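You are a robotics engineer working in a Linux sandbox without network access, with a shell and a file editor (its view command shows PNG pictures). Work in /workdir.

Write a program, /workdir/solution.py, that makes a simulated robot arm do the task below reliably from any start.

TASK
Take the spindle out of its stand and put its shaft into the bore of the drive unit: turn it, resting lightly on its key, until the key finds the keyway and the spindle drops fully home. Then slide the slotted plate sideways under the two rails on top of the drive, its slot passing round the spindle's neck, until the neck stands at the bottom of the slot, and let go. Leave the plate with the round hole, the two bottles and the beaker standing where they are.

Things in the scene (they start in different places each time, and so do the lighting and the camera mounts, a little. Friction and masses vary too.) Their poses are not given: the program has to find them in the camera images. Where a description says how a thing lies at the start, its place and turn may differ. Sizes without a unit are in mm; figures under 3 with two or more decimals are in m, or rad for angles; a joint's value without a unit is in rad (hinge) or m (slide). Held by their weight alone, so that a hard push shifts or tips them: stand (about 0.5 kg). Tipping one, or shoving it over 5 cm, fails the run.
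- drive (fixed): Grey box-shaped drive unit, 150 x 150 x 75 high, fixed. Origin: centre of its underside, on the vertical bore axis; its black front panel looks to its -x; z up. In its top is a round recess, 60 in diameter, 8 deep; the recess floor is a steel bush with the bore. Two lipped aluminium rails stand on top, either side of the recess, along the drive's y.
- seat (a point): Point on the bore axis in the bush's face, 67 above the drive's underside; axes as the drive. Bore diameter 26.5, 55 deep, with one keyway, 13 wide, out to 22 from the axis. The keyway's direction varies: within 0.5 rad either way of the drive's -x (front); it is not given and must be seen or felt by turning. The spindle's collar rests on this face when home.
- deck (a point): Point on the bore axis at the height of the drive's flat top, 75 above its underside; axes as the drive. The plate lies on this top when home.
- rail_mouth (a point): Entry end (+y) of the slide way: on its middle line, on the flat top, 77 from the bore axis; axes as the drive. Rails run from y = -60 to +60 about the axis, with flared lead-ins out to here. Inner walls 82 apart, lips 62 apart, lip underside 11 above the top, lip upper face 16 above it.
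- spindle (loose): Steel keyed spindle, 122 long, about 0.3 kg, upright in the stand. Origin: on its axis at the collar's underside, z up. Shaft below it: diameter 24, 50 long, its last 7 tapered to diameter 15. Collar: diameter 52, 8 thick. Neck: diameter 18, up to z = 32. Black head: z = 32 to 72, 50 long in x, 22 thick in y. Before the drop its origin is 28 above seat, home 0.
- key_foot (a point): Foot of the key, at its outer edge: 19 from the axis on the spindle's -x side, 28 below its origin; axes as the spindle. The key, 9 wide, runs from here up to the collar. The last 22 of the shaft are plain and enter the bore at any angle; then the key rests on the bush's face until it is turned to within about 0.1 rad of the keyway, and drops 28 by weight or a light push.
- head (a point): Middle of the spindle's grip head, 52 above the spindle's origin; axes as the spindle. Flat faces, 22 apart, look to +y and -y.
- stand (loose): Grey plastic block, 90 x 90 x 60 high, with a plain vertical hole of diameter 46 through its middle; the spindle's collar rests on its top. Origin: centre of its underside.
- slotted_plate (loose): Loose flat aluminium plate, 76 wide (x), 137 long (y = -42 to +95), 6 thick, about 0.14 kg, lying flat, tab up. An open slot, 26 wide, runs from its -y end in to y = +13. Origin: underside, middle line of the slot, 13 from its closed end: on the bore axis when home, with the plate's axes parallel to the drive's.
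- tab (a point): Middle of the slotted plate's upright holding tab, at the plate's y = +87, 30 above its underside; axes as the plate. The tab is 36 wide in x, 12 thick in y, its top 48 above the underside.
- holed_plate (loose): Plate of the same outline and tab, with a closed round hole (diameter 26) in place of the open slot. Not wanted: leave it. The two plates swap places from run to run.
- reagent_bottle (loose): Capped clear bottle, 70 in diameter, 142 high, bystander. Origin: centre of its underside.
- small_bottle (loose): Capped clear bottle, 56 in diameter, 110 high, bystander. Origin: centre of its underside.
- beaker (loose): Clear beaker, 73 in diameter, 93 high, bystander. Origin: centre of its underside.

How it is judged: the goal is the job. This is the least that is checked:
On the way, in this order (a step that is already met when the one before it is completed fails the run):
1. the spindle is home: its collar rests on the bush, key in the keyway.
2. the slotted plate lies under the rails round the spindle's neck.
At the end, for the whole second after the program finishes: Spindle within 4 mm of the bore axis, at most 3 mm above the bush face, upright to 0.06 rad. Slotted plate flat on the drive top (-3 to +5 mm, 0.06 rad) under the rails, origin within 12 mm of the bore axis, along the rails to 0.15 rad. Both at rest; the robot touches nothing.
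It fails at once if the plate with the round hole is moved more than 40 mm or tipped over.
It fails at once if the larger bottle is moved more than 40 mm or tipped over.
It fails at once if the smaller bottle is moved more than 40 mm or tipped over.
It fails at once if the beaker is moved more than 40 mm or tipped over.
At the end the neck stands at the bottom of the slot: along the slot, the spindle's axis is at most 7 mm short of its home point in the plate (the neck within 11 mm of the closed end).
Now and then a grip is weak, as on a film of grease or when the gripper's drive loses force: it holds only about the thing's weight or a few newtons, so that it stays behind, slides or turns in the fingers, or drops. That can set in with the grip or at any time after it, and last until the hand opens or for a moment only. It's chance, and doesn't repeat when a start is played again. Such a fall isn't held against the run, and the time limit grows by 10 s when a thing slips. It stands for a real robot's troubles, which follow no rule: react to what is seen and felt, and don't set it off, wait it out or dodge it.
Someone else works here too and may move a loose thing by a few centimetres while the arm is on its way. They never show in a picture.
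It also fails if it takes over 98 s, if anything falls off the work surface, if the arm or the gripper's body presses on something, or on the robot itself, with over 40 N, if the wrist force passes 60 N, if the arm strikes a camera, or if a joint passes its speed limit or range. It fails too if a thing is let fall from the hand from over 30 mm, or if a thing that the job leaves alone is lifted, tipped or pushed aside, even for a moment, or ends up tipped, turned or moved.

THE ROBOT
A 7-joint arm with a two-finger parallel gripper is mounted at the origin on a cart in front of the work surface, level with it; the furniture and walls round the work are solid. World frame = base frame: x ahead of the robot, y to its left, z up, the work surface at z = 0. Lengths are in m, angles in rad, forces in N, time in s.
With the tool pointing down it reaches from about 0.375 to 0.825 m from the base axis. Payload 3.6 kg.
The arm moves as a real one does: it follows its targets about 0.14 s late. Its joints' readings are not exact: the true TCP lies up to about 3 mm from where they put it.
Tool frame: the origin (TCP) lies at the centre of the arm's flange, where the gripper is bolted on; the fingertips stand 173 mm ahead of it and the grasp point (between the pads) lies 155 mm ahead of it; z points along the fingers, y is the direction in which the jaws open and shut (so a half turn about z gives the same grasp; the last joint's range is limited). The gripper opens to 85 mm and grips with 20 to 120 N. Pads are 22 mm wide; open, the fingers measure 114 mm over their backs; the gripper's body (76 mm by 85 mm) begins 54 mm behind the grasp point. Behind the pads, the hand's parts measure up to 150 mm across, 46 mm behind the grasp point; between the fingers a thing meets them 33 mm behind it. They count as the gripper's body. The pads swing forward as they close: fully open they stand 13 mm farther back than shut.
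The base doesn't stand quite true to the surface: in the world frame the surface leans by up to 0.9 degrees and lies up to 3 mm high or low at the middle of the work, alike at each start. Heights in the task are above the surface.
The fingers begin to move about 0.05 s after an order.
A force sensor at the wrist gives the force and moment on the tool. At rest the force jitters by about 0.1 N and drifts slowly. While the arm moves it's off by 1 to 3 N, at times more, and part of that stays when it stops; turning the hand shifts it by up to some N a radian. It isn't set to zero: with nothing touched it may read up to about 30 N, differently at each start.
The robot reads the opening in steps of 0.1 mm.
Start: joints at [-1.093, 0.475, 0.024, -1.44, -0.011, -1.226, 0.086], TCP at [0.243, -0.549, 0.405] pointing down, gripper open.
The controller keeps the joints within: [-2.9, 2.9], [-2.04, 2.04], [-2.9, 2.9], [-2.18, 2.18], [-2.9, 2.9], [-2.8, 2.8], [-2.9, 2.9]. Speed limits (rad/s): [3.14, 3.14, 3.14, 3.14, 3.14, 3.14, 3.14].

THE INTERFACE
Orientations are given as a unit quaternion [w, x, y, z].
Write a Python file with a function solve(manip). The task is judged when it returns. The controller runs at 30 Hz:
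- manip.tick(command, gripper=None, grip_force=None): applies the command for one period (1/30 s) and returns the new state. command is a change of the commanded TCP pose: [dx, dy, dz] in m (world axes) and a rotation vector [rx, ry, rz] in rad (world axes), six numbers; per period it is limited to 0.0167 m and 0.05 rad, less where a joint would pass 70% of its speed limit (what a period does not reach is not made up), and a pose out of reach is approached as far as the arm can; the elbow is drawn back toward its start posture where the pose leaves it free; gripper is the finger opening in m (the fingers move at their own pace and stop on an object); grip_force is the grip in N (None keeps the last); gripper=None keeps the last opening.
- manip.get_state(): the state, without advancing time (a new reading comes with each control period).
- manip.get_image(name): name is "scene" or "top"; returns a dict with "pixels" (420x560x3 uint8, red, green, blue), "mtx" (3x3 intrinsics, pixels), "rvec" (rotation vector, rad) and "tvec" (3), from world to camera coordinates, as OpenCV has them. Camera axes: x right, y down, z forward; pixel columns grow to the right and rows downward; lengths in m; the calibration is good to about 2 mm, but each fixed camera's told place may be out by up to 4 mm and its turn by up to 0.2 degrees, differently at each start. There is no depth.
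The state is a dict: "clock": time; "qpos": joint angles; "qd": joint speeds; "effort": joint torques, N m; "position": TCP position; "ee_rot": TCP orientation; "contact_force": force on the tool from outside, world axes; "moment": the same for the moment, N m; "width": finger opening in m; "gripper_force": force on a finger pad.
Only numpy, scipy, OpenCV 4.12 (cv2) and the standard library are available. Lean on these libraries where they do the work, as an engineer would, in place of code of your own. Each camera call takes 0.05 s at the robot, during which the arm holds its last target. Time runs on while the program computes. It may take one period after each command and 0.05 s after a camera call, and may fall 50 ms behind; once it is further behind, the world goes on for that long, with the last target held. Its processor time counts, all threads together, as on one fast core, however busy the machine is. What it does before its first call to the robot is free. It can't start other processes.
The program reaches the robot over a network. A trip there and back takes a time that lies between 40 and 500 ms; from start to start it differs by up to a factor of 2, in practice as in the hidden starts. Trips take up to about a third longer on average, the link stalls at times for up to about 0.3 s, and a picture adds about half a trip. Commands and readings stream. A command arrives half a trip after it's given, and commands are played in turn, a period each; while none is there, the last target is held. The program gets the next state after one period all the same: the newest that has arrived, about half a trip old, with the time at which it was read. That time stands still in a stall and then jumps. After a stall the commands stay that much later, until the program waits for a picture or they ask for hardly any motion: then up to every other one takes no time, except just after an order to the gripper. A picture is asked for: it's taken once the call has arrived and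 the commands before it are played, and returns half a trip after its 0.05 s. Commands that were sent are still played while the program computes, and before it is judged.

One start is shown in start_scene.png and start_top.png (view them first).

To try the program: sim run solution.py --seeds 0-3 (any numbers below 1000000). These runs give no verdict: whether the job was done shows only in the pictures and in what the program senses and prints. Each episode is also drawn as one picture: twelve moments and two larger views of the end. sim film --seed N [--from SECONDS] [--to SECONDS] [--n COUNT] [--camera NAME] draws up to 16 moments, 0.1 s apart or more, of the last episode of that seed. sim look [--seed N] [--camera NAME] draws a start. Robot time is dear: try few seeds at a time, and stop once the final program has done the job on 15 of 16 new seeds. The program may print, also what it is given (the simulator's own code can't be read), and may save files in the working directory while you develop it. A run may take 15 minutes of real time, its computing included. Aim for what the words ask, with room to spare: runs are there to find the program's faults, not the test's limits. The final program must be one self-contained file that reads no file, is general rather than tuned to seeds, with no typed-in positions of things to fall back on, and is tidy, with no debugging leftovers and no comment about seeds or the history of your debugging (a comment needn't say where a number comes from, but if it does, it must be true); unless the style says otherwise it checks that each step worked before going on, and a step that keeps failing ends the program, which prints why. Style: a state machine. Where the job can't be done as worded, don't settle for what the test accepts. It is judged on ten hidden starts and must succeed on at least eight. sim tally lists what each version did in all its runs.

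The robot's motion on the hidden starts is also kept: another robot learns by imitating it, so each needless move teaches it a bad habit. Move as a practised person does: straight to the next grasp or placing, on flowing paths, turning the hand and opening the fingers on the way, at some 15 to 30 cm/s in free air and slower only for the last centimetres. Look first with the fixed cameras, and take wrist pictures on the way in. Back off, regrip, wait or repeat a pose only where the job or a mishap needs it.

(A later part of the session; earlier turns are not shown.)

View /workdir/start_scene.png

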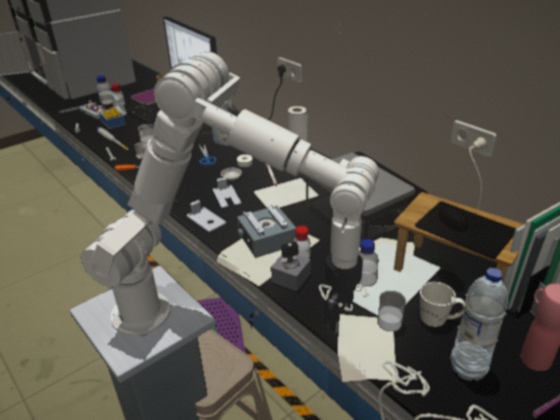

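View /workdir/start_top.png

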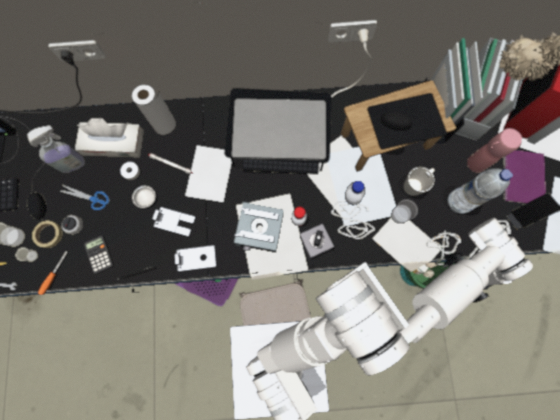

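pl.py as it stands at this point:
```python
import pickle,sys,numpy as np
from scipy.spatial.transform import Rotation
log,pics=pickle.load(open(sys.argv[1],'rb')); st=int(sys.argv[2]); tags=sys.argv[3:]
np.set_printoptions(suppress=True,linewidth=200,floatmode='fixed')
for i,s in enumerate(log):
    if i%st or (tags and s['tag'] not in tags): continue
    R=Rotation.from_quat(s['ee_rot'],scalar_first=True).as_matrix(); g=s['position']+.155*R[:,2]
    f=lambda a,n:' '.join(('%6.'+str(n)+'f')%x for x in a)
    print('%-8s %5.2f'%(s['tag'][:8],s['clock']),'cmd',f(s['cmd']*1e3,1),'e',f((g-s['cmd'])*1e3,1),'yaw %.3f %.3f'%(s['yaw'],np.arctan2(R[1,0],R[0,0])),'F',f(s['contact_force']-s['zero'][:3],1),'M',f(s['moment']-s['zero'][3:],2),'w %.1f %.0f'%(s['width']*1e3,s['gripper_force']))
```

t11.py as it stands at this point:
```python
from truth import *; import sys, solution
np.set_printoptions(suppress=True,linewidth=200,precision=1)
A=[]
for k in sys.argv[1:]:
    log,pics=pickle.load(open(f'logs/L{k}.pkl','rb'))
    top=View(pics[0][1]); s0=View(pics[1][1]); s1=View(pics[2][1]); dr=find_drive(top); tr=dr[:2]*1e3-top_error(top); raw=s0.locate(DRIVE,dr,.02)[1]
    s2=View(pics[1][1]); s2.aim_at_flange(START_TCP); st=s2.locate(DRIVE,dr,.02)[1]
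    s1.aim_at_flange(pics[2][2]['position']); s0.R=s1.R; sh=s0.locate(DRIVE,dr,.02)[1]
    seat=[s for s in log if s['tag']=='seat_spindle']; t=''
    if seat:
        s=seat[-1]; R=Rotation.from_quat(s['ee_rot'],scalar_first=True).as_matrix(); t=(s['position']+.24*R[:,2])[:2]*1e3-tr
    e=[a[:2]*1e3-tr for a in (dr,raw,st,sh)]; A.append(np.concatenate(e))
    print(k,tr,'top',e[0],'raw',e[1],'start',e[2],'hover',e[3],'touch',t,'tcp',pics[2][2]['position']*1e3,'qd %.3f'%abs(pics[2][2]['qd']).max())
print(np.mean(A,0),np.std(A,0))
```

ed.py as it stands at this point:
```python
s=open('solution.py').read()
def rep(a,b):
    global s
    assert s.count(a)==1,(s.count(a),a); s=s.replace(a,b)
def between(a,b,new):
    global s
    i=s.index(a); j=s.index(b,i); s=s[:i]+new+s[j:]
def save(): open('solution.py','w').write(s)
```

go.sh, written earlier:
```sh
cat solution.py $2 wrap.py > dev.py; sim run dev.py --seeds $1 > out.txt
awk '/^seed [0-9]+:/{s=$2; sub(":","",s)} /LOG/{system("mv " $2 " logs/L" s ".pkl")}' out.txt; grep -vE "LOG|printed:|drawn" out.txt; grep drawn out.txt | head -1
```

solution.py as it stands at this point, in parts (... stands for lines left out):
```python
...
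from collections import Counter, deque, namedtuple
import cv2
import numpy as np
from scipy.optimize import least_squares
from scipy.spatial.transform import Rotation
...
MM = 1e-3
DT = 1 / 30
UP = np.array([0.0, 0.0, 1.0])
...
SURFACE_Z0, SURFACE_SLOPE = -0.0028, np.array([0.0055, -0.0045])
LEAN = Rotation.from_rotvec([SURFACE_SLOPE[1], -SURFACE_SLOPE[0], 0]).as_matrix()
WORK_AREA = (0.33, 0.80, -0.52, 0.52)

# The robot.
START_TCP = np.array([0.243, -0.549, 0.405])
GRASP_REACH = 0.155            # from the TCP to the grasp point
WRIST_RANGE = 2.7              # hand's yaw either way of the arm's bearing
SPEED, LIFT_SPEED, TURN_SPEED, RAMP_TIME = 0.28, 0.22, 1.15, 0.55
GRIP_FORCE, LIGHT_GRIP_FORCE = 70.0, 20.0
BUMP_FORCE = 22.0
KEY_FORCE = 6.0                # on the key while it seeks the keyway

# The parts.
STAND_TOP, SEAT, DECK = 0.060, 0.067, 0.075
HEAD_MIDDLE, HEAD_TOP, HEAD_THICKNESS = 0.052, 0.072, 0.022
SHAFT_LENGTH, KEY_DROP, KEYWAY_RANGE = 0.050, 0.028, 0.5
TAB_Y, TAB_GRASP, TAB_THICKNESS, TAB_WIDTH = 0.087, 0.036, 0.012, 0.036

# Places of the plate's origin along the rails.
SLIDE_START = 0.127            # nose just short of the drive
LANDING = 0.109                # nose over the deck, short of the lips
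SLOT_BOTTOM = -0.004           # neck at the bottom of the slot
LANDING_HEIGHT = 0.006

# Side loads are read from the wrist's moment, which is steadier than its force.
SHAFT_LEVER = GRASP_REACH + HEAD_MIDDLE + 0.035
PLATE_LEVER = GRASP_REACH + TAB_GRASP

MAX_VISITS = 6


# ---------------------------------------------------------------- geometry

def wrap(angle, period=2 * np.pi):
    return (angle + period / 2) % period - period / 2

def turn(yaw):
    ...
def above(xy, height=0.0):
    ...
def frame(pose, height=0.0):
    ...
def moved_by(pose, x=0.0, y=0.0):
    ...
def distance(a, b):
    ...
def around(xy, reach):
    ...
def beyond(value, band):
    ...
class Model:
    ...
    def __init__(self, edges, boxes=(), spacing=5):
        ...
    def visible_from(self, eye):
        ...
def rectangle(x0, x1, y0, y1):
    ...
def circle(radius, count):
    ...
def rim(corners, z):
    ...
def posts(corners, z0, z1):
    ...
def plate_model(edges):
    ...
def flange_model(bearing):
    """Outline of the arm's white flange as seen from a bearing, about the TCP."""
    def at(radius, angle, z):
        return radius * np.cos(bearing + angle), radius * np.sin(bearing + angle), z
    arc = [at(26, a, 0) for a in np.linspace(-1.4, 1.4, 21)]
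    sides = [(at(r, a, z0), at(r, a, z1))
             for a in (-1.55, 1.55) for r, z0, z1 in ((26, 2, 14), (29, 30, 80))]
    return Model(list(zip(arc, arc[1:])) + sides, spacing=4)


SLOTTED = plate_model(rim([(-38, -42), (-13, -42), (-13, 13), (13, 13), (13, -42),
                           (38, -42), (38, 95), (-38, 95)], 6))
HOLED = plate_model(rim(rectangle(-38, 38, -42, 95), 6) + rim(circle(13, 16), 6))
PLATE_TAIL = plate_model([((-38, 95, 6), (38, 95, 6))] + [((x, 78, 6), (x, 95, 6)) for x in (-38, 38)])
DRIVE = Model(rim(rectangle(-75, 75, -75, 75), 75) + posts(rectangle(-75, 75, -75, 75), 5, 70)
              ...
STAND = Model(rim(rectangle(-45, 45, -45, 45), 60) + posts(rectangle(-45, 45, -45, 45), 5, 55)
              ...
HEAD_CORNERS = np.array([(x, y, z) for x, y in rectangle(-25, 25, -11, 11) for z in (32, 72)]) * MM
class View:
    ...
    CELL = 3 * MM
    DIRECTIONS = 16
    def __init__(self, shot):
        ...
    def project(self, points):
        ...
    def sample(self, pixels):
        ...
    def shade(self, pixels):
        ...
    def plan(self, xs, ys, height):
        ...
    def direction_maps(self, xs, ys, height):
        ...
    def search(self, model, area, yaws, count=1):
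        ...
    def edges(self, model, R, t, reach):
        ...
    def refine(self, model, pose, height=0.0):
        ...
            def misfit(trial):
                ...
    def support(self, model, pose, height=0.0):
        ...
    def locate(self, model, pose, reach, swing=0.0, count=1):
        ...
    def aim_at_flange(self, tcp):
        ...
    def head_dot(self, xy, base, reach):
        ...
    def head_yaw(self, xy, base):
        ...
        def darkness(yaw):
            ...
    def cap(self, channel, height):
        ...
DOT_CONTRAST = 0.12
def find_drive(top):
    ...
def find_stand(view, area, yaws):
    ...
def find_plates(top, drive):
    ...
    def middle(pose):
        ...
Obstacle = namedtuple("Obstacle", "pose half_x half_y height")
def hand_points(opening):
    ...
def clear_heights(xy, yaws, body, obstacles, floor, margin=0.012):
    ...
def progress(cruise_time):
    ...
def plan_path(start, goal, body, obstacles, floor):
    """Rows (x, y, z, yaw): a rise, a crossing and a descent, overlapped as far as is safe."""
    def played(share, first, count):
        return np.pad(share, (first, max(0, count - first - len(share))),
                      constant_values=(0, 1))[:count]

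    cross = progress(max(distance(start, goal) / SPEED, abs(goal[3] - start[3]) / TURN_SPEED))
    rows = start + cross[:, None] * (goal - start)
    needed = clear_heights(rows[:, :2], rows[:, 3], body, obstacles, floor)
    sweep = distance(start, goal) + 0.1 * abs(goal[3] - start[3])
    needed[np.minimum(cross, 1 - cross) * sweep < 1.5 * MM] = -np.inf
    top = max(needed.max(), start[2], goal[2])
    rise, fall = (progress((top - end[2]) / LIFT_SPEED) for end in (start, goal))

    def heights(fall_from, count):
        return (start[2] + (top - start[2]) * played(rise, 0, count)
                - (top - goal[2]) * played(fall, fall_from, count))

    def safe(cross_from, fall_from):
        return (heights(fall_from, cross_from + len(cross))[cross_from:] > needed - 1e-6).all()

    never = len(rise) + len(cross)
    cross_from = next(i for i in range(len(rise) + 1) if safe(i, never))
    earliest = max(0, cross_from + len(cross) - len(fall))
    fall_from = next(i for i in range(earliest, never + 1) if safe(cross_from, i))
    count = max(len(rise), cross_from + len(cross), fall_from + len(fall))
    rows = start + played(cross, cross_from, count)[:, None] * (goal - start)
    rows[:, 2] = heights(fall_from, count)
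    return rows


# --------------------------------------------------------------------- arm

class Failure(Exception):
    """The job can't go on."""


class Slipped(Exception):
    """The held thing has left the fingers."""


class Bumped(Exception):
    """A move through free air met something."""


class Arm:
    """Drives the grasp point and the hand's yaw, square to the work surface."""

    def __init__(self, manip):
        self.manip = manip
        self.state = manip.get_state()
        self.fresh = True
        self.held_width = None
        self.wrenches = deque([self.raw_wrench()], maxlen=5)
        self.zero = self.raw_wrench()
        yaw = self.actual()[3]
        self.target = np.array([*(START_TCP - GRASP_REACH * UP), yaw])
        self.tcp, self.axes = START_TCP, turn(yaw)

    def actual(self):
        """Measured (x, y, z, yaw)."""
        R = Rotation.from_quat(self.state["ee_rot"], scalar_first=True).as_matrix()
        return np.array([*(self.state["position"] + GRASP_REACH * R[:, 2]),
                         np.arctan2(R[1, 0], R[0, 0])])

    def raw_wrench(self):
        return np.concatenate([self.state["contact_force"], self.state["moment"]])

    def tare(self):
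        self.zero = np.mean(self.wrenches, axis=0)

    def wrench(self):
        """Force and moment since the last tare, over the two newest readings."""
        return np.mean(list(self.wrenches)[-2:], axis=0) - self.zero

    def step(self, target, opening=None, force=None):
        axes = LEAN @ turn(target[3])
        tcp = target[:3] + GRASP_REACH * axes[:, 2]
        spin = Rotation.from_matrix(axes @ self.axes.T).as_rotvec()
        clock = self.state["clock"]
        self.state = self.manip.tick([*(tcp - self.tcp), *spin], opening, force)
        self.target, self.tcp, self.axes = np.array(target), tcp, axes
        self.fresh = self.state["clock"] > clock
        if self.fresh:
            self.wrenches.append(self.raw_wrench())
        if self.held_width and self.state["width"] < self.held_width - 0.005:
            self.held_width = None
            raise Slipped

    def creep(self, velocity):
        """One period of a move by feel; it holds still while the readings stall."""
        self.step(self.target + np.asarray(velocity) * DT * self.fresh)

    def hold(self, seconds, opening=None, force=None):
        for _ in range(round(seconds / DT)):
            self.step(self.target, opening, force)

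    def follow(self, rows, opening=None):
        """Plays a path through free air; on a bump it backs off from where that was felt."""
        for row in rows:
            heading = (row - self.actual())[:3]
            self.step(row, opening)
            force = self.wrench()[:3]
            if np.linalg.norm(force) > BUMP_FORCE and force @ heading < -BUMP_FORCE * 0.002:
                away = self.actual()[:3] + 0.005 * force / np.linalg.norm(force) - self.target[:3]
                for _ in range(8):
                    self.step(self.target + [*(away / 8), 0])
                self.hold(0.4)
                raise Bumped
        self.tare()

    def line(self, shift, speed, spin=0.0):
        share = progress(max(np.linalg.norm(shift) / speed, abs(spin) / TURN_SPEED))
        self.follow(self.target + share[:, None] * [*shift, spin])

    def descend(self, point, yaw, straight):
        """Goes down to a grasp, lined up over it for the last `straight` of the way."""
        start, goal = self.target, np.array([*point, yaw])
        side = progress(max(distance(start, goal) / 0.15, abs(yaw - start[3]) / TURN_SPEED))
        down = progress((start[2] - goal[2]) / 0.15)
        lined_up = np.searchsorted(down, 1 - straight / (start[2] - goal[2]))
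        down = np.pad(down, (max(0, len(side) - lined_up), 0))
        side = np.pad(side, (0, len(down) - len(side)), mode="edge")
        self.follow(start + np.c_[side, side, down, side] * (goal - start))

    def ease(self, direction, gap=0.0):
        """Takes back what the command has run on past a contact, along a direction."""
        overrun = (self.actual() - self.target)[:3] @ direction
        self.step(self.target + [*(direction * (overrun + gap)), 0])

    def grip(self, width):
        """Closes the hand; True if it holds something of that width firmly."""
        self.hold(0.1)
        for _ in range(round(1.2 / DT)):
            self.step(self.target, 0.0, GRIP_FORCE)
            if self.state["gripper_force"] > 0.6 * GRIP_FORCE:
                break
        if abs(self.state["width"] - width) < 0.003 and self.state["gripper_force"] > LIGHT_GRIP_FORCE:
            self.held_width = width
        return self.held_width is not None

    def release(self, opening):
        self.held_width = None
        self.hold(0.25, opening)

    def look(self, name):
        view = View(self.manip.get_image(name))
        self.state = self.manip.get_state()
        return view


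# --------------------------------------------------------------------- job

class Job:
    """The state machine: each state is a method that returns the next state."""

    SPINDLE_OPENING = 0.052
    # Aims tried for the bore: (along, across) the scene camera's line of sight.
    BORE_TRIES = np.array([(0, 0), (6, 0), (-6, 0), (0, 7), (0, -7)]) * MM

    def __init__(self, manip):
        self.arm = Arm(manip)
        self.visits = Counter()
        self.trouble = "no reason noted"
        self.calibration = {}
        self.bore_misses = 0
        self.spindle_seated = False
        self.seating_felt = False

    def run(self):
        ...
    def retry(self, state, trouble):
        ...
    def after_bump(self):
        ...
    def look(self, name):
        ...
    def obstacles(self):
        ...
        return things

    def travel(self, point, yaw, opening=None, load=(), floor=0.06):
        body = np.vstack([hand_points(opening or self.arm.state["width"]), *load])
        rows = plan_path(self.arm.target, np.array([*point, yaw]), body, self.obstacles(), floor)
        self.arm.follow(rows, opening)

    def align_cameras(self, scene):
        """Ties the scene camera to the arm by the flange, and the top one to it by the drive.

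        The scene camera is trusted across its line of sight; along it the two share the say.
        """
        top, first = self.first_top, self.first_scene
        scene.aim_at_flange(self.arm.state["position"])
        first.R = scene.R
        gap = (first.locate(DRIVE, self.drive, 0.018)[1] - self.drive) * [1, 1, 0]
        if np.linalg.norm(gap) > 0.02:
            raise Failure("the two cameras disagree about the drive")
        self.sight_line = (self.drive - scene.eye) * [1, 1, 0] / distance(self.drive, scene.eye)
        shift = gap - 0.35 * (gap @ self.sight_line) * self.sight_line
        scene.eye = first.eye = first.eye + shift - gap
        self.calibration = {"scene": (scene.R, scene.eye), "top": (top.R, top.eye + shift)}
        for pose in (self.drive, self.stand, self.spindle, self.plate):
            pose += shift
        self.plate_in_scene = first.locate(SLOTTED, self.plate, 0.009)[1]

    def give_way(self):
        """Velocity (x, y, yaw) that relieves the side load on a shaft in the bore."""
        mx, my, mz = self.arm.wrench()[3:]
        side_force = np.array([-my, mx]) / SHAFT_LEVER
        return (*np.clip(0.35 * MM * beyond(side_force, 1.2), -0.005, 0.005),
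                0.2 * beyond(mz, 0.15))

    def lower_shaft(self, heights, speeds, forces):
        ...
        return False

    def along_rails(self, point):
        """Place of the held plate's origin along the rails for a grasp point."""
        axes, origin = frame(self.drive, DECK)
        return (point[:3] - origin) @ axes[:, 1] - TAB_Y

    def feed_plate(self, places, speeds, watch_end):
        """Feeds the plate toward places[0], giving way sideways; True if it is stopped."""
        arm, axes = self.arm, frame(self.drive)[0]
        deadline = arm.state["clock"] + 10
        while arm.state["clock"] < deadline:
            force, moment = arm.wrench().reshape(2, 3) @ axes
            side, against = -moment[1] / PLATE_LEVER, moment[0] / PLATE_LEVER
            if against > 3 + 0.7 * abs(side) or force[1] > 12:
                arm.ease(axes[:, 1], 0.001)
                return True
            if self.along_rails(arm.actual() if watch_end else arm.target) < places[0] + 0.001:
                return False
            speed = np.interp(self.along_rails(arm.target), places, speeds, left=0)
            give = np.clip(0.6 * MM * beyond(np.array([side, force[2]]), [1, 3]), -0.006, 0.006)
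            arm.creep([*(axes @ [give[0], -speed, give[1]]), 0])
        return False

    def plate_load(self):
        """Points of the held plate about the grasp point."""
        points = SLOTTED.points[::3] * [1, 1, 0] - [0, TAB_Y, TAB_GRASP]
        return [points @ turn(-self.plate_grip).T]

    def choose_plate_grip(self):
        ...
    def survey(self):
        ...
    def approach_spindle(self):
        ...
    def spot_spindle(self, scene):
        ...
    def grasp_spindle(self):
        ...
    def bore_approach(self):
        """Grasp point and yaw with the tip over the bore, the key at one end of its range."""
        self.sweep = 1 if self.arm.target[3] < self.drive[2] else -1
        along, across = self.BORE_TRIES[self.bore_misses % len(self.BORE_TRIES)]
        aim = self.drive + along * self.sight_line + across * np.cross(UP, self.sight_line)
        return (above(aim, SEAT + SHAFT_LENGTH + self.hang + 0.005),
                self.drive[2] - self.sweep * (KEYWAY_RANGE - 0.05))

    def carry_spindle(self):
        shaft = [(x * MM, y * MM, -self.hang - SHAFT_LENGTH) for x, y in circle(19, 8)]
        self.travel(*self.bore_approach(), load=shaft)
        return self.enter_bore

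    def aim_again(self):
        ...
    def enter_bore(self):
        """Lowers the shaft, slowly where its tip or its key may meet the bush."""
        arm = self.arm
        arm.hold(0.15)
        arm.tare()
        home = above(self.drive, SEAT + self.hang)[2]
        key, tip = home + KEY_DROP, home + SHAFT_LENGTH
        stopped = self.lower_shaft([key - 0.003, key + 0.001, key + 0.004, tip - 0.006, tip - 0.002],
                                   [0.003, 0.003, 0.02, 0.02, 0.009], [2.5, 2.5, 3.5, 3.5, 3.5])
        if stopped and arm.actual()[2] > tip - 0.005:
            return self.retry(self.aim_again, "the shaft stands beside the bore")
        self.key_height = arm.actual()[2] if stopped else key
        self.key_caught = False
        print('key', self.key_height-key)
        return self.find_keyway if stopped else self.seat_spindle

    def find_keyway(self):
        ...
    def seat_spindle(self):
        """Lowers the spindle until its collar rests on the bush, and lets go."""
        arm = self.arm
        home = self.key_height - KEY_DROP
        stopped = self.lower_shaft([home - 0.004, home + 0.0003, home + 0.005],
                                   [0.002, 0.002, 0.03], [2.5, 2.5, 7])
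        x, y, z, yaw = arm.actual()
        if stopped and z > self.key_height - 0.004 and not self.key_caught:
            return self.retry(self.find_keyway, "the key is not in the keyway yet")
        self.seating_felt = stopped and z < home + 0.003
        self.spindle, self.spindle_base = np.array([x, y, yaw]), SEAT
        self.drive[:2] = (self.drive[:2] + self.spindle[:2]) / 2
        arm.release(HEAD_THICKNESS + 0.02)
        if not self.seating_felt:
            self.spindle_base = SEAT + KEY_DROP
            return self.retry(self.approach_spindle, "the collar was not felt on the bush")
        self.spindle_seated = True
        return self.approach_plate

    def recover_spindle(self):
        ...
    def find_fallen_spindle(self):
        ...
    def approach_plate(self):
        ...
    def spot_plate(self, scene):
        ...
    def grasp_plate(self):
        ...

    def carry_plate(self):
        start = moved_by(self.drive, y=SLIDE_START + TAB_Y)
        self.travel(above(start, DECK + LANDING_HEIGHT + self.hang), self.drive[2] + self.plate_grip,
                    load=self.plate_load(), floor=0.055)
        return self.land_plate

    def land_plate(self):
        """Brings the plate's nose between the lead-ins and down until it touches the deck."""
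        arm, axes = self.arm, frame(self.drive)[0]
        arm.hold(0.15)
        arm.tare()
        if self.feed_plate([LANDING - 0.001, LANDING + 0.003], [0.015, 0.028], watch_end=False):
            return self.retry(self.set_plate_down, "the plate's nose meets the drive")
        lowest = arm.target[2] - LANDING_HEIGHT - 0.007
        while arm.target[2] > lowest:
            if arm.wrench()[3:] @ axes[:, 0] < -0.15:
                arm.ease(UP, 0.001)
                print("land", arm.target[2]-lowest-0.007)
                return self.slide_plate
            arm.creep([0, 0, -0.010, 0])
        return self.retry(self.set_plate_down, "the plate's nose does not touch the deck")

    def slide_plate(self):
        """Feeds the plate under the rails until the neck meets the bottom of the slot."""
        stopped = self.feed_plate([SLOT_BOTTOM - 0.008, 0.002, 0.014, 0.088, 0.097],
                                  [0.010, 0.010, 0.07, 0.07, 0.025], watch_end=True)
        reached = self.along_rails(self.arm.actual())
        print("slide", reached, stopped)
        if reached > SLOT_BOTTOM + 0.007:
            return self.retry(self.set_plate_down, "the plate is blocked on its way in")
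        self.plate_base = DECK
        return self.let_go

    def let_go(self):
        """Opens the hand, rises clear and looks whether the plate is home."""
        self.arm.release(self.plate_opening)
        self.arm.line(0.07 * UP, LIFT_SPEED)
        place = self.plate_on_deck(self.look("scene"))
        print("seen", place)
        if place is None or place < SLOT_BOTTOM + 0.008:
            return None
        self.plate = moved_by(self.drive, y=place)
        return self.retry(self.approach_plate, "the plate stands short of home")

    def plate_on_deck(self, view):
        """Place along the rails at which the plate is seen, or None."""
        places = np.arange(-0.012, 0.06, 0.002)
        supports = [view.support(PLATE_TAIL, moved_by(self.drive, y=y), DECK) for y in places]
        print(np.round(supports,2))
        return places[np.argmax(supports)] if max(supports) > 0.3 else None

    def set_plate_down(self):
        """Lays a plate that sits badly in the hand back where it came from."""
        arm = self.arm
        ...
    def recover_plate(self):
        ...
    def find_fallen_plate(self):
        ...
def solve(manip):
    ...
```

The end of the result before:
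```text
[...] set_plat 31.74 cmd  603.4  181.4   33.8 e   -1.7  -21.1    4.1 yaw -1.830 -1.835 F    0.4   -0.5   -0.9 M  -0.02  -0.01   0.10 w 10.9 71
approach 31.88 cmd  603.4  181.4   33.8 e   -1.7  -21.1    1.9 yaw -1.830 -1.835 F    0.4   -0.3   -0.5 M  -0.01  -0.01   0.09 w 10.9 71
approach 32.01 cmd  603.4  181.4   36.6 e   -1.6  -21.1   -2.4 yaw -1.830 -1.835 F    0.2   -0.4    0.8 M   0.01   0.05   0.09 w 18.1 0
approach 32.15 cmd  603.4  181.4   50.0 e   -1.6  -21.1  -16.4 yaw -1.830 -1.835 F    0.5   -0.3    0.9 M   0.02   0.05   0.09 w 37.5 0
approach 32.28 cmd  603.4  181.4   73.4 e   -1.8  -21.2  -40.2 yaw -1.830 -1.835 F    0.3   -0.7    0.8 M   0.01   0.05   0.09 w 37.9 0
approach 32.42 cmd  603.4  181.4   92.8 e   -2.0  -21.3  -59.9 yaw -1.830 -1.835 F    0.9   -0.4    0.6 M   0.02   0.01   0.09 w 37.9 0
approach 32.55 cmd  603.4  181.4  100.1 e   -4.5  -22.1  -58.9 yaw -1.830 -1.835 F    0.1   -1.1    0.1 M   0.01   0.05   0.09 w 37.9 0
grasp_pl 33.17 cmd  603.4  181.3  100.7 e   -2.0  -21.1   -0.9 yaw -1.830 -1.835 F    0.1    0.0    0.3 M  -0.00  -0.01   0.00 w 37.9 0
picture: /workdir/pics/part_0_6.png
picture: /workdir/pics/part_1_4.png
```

```bash
cd /workdir; python3 pl.py logs/L6.pkl 3 | awk '$2>14.2 && $2<15.9 || $2>18.2&& $2<18.9' | cut -c1-150; python3 - <<'E' && bash go.sh 4-7 && python3 t11.py 4 5 6 7
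from ed import *
rep("at(26, a, 0)","at(26, a, 2.2)"); rep("(26, 2, 14)","(26, 4, 14)")
between("    def align_cameras(","    def give_way(",'''    def align_cameras(self, scene):
        """Ties the scene camera to the arm by the flange, then both cameras by the drive."""
        top, first = self.first_top, self.first_scene
        scene.aim_at_flange(self.arm.state["position"])
        first.R = scene.R
        gap = (first.locate(DRIVE, self.drive, 0.018)[1] - self.drive) * [1, 1, 0]
        if np.linalg.norm(gap) > 0.02:
            raise Failure("the two cameras disagree about the drive")
        scene.eye = first.eye = first.eye - (1 - SCENE_SHARE) * gap
        self.calibration = {"scene": (scene.R, scene.eye),
                            "top": (top.R, top.eye + SCENE_SHARE * gap)}
        for pose in (self.drive, self.stand, self.spindle, self.plate):
            pose += SCENE_SHARE * gap
        self.plate_in_scene = first.locate(SLOTTED, self.plate, 0.009)[1]

''')
rep("MAX_VISITS = 6\n","SCENE_SHARE = 0.65             # the scene camera's say where the two cameras differ\nMAX_VISITS = 6\n")
rep("""    # Aims tried for the bore: (along, across) the scene camera's line of sight.
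    BORE_TRIES = np.array([(0, 0), (6, 0), (-6, 0), (0, 7), (0, -7)]) * MM
""","""    # Aims tried for the bore, in the hand's axes.
    BORE_TRIES = np.array([(0, 0), (0, 6), (0, -6), (7, 0), (-7, 0)]) * MM
""")
between("        along, across = self.BORE","    def carry_spindle(",'''        pose = self.drive - [0, 0, self.sweep * (KEYWAY_RANGE - 0.05)]
        aim = moved_by(pose, *self.BORE_TRIES[self.bore_misses % len(self.BORE_TRIES)])
        return above(aim, SEAT + SHAFT_LENGTH + self.hang + 0.006), pose[2]

''')
rep("""                raise Bumped
        self.tare()
""","""                raise Bumped
""")
rep("        self.arm.follow(rows, opening)\n","        self.arm.follow(rows, opening)\n        self.arm.tare()\n")
rep('''    def hold(self''','''    def lead_in(self, velocity):
        """Starts a move by feel with a stretch of free air, in which the sensor is zeroed."""
        for _ in range(12):
            self.step(self.target + [*(velocity * DT), 0])
        self.tare()

    def hold(self''')
between("    def ease(","    def grip(",'''    def jump(self, shift):
        """Shifts the target at once, in steps that the controller passes on whole."""
        count = int(np.linalg.norm(shift) / MAX_STEP) + 1
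        for _ in range(count):
            self.step(self.target + [*(shift / count), 0])

    def ease(self, direction, gap=0.0):
        """Takes back what the command has run on past a contact, along a direction."""
        self.jump(direction * ((self.actual() - self.target)[:3] @ direction + gap))

''')
rep("""                away = self.actual()[:3] + 0.005 * force / np.linalg.norm(force) - self.target[:3]
                for _ in range(8):
                    self.step(self.target + [*(away / 8), 0])
                self.hold(0.4)
""","""                self.jump((self.actual() - self.target)[:3] + 0.005 * force / np.linalg.norm(force))
                self.hold(0.6)
""")
rep("GRIP_FORCE, LIGHT_GRIP_FORCE =","MAX_STEP = 0.009               # per period\nGRIP_FORCE, LIGHT_GRIP_FORCE =")
rep("""        arm.hold(0.15)
        arm.tare()
        home =""","""        arm.lead_in(-0.009 * UP)
        home =""")
rep("key + 0.001, key + 0.004","key + 0.0005, key + 0.004")
rep("        self.drive[:2] = (self.drive[:2] + self.spindle[:2]) / 2\n","""        # Across the head's flats the spindle is centred in the hand, so the bore was felt there.
        across = turn(yaw)[:, 1]
        error = across * ((self.spindle - self.drive) @ across)
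        self.drive, self.plate = self.drive + error, self.plate + error
""")
between("    def feed_plate(","    def plate_load(",'''    def plate_loads(self):
        """Forces on the plate's nose: sideways, against the feed, and upward."""
        force, moment = self.arm.wrench().reshape(2, 3) @ frame(self.drive)[0]
        return -moment[1] / PLATE_LEVER, moment[0] / PLATE_LEVER, force[2]

    def guide_plate(self, forward, down=0.0):
        """One period of feed, the nose giving way to the rails.

        A tab gripped by its flats can only be off to the side; gripped by its
        narrow sides it can only be turned.
        """
        side, _, lift = self.plate_loads()
        give = np.clip(0.8 * MM * beyond(side, 0.6), -0.008, 0.008)
        sideways, spin = (give, 0) if self.tab_span == TAB_THICKNESS else (0, give / NOSE_REACH)
        if self.along_rails(self.arm.actual()) < RAILS_HOLD:
            sideways, spin = 0.5 * give, 0.1 * beyond(self.arm.wrench()[5], 0.2)
        rise = np.clip(0.3 * MM * beyond(lift, 3), -0.004, 0.004) - down
        self.arm.creep([*(frame(self.drive)[0] @ [sideways, -forward / (1 + abs(side) / 3), rise]), spin])

    def plate_stopped(self):
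        """True if the plate is pushed against something, and then eases off."""
        side, against, _ = self.plate_loads()
        way_back = frame(self.drive)[0][:, 1]
        stopped = against > 3 + 0.9 * abs(side) or self.arm.wrench()[:3] @ way_back > 14
        if stopped:
            self.arm.ease(way_back, 0.001)
        return stopped

''')
rep("LANDING_HEIGHT = 0.006\n","LANDING_HEIGHT = 0.005\n")
rep("SLOT_BOTTOM = -0.004 ","UNDER_LIPS = 0.100             # nose just in under the lips\nRAILS_HOLD = 0.060             # far enough in for the rails to set its direction\nSLOT_BOTTOM = -0.004 ")
rep("\nTAB_Y, TAB_GRASP","\nNOSE_REACH = 0.129             # from the tab to the plate's open end, its nose\nTAB_Y, TAB_GRASP")
between("    def land_plate(","    def let_go(",'''    def land_plate(self):
        """Brings the plate's nose between the lead-ins and down until it touches the deck."""
        arm = self.arm
        arm.lead_in(-0.018 * frame(self.drive)[0][:, 1])
        lowest = arm.target[2] - LANDING_HEIGHT - 0.008
        deadline = arm.state["clock"] + 6
        while arm.target[2] > lowest and arm.state["clock"] < deadline and not self.plate_stopped():
            _, against, lift = self.plate_loads()
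            if against < -0.8 or lift > 3.5:
                arm.ease(UP, 0.001)
                print("land", arm.target[2]-lowest-0.008, _, against, lift)
                self.snags = 0
                return self.slide_plate
            if self.along_rails(arm.target) > LANDING:
                self.guide_plate(0.025)
            else:
                self.guide_plate(0, down=0.007)
        return self.retry(self.set_plate_down, "the plate's nose does not come onto the deck")

    def slide_plate(self):
        """Feeds the plate under the rails until the neck meets the bottom of the slot."""
        arm, limit = self.arm, SLOT_BOTTOM - 0.008
        deadline = arm.state["clock"] + 10
        while arm.state["clock"] < deadline and not self.plate_stopped():
            place = self.along_rails(arm.actual())
            if place < limit + 0.001:
                break
            entering = np.interp(place, [UNDER_LIPS - 0.012, UNDER_LIPS], [0.075, 0.02])
            ending = np.interp(self.along_rails(arm.target), [limit, 0.002, 0.016],
                               [0.01, 0.01, 0.075], left=0)
            self.guide_plate(min(entering, ending))
        print("slide", self.along_rails(arm.actual()))
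        if self.along_rails(arm.actual()) < SLOT_BOTTOM + 0.007:
            self.plate_base = DECK
            return self.let_go
        self.snags += 1
        if self.snags > 2:
            return self.retry(self.set_plate_down, "the plate is blocked on its way in")
        for _ in range(round(0.7 / DT)):
            self.guide_plate(0)
        return self.retry(self.slide_plate, "the plate snags on its way in")

''')
rep("        self.bore_misses = 0\n","        self.bore_misses = self.snags = 0\n")
rep("        print(np.round(supports,2))\n","        print(np.round(supports,2)[:12], max(supports[12:]).round(2))\n")
save()
E
```

```text
seat_spi 14.27 cmd  548.8  -39.7  120.9 e    0.1   -0.3   12.4 yaw -0.379 -0.383 F   -0.2    4.5   -0.3 M   0.89   0.32  -0.16 w 21.5 69
seat_spi 14.36 cmd  548.8  -39.6  119.7 e    0.1   -0.4   10.5 yaw -0.379 -0.383 F    0.1    4.1   -0.0 M   0.82   0.25  -0.15 w 21.5 69
seat_spi 14.47 cmd  548.8  -39.5  119.1 e    0.1   -0.4    7.5 yaw -0.379 -0.383 F    0.3    4.2   -0.4 M   0.71   0.21  -0.16 w 21.5 69
seat_spi 14.57 cmd  548.8  -39.5  118.8 e    0.1   -0.4    4.7 yaw -0.379 -0.383 F    0.7    3.5   -0.4 M   0.59   0.16  -0.16 w 21.5 69
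seat_spi 14.59 cmd  548.8  -39.4  118.6 e    0.1   -0.5    4.2 yaw -0.379 -0.383 F    0.9    3.7   -0.3 M   0.57   0.13  -0.16 w 21.5 69
seat_spi 14.59 cmd  548.8  -39.4  118.6 e    0.1   -0.5    4.2 yaw -0.379 -0.383 F    0.9    3.7   -0.3 M   0.57   0.13  -0.16 w 21.5 69
seat_spi 14.86 cmd  548.8  -39.4  118.6 e   -0.0   -0.4    0.5 yaw -0.379 -0.384 F    1.1    2.2   -0.5 M   0.28   0.05  -0.16 w 21.5 69
seat_spi 14.97 cmd  548.8  -39.4  118.4 e    0.0   -0.4    0.4 yaw -0.379 -0.384 F    0.9    1.9    0.7 M   0.20   0.09  -0.16 w 21.5 69
seat_spi 15.03 cmd  548.8  -39.4  118.2 e    0.0   -0.4    0.5 yaw -0.380 -0.384 F    0.6    1.8    2.5 M   0.15   0.17  -0.16 w 21.5 69
seat_spi 15.17 cmd  548.8  -39.4  118.0 e    0.1   -0.4    0.7 yaw -0.380 -0.384 F   -0.4    1.8    8.1 M   0.16   0.45  -0.15 w 21.5 70
seat_spi 15.23 cmd  548.8  -39.4  118.7 e    0.1   -0.4   -0.0 yaw -0.380 -0.384 F   -0.8    1.7   11.1 M   0.20   0.53  -0.16 w 21.5 70
seat_spi 15.37 cmd  548.8  -39.4  118.7 e    0.2   -0.4   -0.1 yaw -0.380 -0.384 F   -2.7    2.5   16.4 M   0.32   0.83  -0.17 w 21.5 70
approach 15.46 cmd  548.8  -39.4  118.7 e    0.3   -0.4   -0.1 yaw -0.380 -0.384 F   -4.1    2.6   20.1 M   0.40   1.00  -0.17 w 21.5 71
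approach 15.56 cmd  548.8  -39.4  119.6 e    0.3   -0.3   -1.1 yaw -0.380 -0.384 F   -5.4    3.1   24.4 M   0.48   1.22  -0.17 w 21.5 71
approach 15.67 cmd  548.8  -39.4  126.1 e    0.9   -0.0   -8.8 yaw -0.380 -0.387 F    1.3    2.2    0.5 M   0.10  -0.01  -0.16 w 28.6 0
approach 15.74 cmd  548.8  -39.4  141.1 e    1.0   -0.2  -23.8 yaw -0.380 -0.387 F    1.5    2.0    1.5 M   0.10  -0.01  -0.17 w 39.7 0
approach 15.85 cmd  548.8  -39.4  157.8 e    0.7   -0.8  -40.6 yaw -0.380 -0.388 F    1.3    1.5    1.9 M   0.08  -0.01  -0.16 w 42.0 0
grasp_pl 18.32 cmd  603.4  181.4  100.7 e   -0.8    2.8    1.5 yaw -1.830 -1.830 F   -0.0   -0.9    0.3 M   0.01  -0.03   0.20 w 37.9 0
grasp_pl 18.39 cmd  603.4  181.4   99.8 e   -0.5    1.6    1.8 yaw -1.830 -1.833 F    0.5   -0.8    0.6 M   0.00  -0.04   0.20 w 37.9 0
grasp_pl 18.51 cmd  603.4  181.4   95.6 e    0.3   -0.9    5.4 yaw -1.830 -1.837 F    0.3   -0.5    0.7 M  -0.01  -0.03   0.20 w 37.9 0
grasp_pl 18.62 cmd  603.4  181.4   86.4 e    1.3   -2.1   14.2 yaw -1.830 -1.839 F    0.6   -0.8    0.5 M  -0.02  -0.04   0.21 w 37.9 0
grasp_pl 18.71 cmd  603.4  181.4   73.1 e    2.1   -0.5   26.8 yaw -1.830 -1.837 F    1.2   -0.9    1.1 M   0.00  -0.05   0.20 w 37.9 0
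grasp_pl 18.81 cmd  603.4  181.4   58.6 e    2.1    0.2   37.9 yaw -1.830 -1.836 F    0.6   -0.7    1.6 M  -0.01  -0.03   0.21 w 37.9 0
seed 4: ran (59.43 s, 0.3 s of it while the program computed)
  peaks (forces smoothed over 0.04 s; joint_speed as a share of its limit): {'wrist_N': 21.94, 'joint_speed': 0.76}
    5.6 s: the thing has left the fingers; going to recover_spindle
    key 0.0
    16.4 s: the collar was not felt on the bush; going to approach_spindle
    plate 0.4875962477463485 [0.0006 0.0032 0.02  ]
    land 0.0006058360718423153 1.528054116428834 -0.8638626774027245 2.5293300122945954
    slide 0.10153808583536297
    28.6 s: the plate snags on its way in; going to slide_plate
    slide -0.005565771884489895
    [0.2  0.21 0.24 0.28 0.31 0.32 0.32 0.33 0.36 0.38 0.39 0.36] 0.33
    seen 0.008
    33.7 s: the plate stands short of home; going to approach_plate
    slide -0.005651377012471495
    [0.22 0.24 0.25 0.27 0.28 0.28 0.28 0.3  0.33 0.36 0.38 0.37] 0.34
    seen 0.008
    39.8 s: the plate stands short of home; going to approach_plate
    slide -0.005296242064016896
    [0.2  0.21 0.24 0.26 0.3  0.32 0.32 0.33 0.35 0.37 0.38 0.37] 0.33
    seen 0.008
    44.7 s: the plate stands short of home; going to approach_plate
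    slide -0.005746002082798865
    [0.22 0.23 0.24 0.27 0.29 0.28 0.28 0.31 0.34 0.36 0.4  0.37] 0.34
    seen 0.008
    50.3 s: the plate stands short of home; going to approach_plate
    slide -0.0057392715872074535
    [0.2  0.23 0.25 0.26 0.28 0.28 0.29 0.31 0.34 0.37 0.39 0.38] 0.35
    seen 0.008
    55.7 s: the plate stands short of home; going to approach_plate
    Stopped: slide_plate keeps failing: the plate stands short of home
    approach_spindle@0.8(4N) grasp_spindle@2.9(9N) carry_spindle@4.6(7N) recover_spindle@5.6(3N) approach_spindle@6.3(2N) grasp_spindle@7.4(14N) carry_spindle@9.0(6N) enter_bore@11.9(4N) seat_spindle@15.0(26N) approach_spindle@16.4(5N) approach_plate@17.7(3N) grasp_plate@19.3(3N) carry_plate@20.7(7N) land_plate@24.5(4N) slide_plate@26.6(18N) let_go@32.3(10N) approach_plate@33.8(2N) grasp_plate@33.8(2N) slide_plate@35.6(22N) let_go@38.4(8N) approach_plate@39.9(1N) grasp_plate@40.1(3N) slide_plate@41.6(20N) let_go@43.4(4N) approach_plate@44.7(1N) grasp_plate@45.0(5N) slide_plate@46.5(21N) let_go@48.9(8N) approach_plate@50.4(0N) grasp_plate@50.6(4N) slide_plate@52.1(20N) let_go@54.3(8N) approach_plate@55.7(1N) grasp_plate@56.0(3N)
seed 5: ran (32.95 s, 0.35 s of it while the program computed)
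  peaks (forces smoothed over 0.04 s; joint_speed as a share of its limit): {'wrist_N': 12.59, 'joint_speed': 0.33}
    key 6.489607027485023e-05
    plate 0.5215086785505835 [-0.      0.0006  0.0005]
    land 0.0005839218386310477 0.08887930777241937 -0.8796922397860513 1.9025854373766966
    slide 0.10244783243845157
    26.2 s: the plate snags on its way in; going to slide_plate
    slide -0.003988462807843471
    [0.23 0.29 0.36 0.42 0.44 0.42 0.37 0.32 0.28 0.26 0.24 0.2 ] 0.15
    seen -0.004
    Done: the spindle is home and the plate is locked round its neck.
    approach_spindle@0.9(4N) grasp_spindle@3.4(5N) carry_spindle@5.0(5N) enter_bore@7.2(4N) find_keyway@9.8(10N) seat_spindle@12.3(10N) approach_plate@14.3(5N) grasp_plate@17.4(2N) carry_plate@18.9(5N) land_plate@22.6(3N) slide_plate@24.5(13N) let_go@29.7(9N)
seed 6: ran (32.17 s, 0.37 s of it while the program computed)
  peaks (forces smoothed over 0.04 s; joint_speed as a share of its limit): {'wrist_N': 28.02, 'joint_speed': 0.43}
    key -5.615991448076896e-06
    plate 0.5103869838088175 [-0.0011 -0.0008 -0.0054]
    land 0.0008920887793338397 0.13755517706025583 -0.8715029951086567 2.5799772051713368
    slide -0.004650395563829665
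    [0.16 0.22 0.27 0.27 0.24 0.23 0.23 0.24 0.26 0.22 0.17 0.11] 0.08
    seen None
    Done: the spindle is home and the plate is locked round its neck.
    approach_spindle@0.9(4N) grasp_spindle@3.8(3N) carry_spindle@5.5(4N) enter_bore@7.4(9N) find_keyway@10.2(14N) seat_spindle@13.2(24N) approach_plate@15.2(30N) grasp_plate@18.0(19N) carry_plate@19.5(8N) land_plate@22.1(3N) slide_plate@24.2(11N) let_go@28.5(12N)
seed 7: ran (23.47 s, 0.38 s of it while the program computed)
  peaks (forces smoothed over 0.04 s; joint_speed as a share of its limit): {'wrist_N': 35.74, 'joint_speed': 0.24}
    8.8 s: the shaft stands beside the bore; going to aim_again
    10.8 s: the shaft stands beside the bore; going to aim_again
    13.4 s: the shaft stands beside the bore; going to aim_again
    15.9 s: the shaft stands beside the bore; going to aim_again
    18.3 s: the shaft stands beside the bore; going to aim_again
    20.4 s: the shaft stands beside the bore; going to aim_again
    Stopped: enter_bore keeps failing: the shaft stands beside the bore
    approach_spindle@1.0(3N) grasp_spindle@3.7(3N) carry_spindle@5.4(5N) enter_bore@7.8(8N) aim_again@8.8(19N) enter_bore@9.8(9N) aim_again@10.9(24N) enter_bore@12.2(11N) aim_again@13.5(39N) enter_bore@14.6(21N) aim_again@15.9(37N) enter_bore@17.2(10N) aim_again@18.3(22N) enter_bore@19.4(9N) aim_again@20.4(23N)
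4 run
seed 4 drawn, picture: /workdir/pics/film_41_4.png
4 [495.3  72.3] top [-5.  -0.1] raw [-6.9 -0.3] start [-2.7 -2.6] hover [-3.  -4.2] touch [-2.2 -3.3] tcp [ 449.3 -380.8  347.6] qd 0.021
5 [575.3 -29.5] top [-1.1 -1.1] raw [-1.2 -0.3] start [-3.8 -2.3] hover [-0.5 -1. ] touch [-0.5 -2.3] tcp [ 385.6 -193.6  346.1] qd 0.053
6 [551.3 -38.2] top [ 1.3 -1.7] raw [3.3 3.6] start [-3.7 -3.3] hover [ 0.8 -3.9] touch [ 0.5 -2.5] tcp [ 551.  -248.4  347.7] qd 0.058
7 [578.6  52.1] top [ 3.1 -0. ] raw [-1.3 -4.4] start [ 1.9 -3.4] hover [ 1.7 -5. ] touch  tcp [ 516.6 -252.8  347.2] qd 0.022
[-0.4 -0.7 -1.5 -0.3 -2.1 -2.9 -0.2 -3.5] [3.1 0.7 3.6 2.8 2.3 0.5 1.8 1.5]
```

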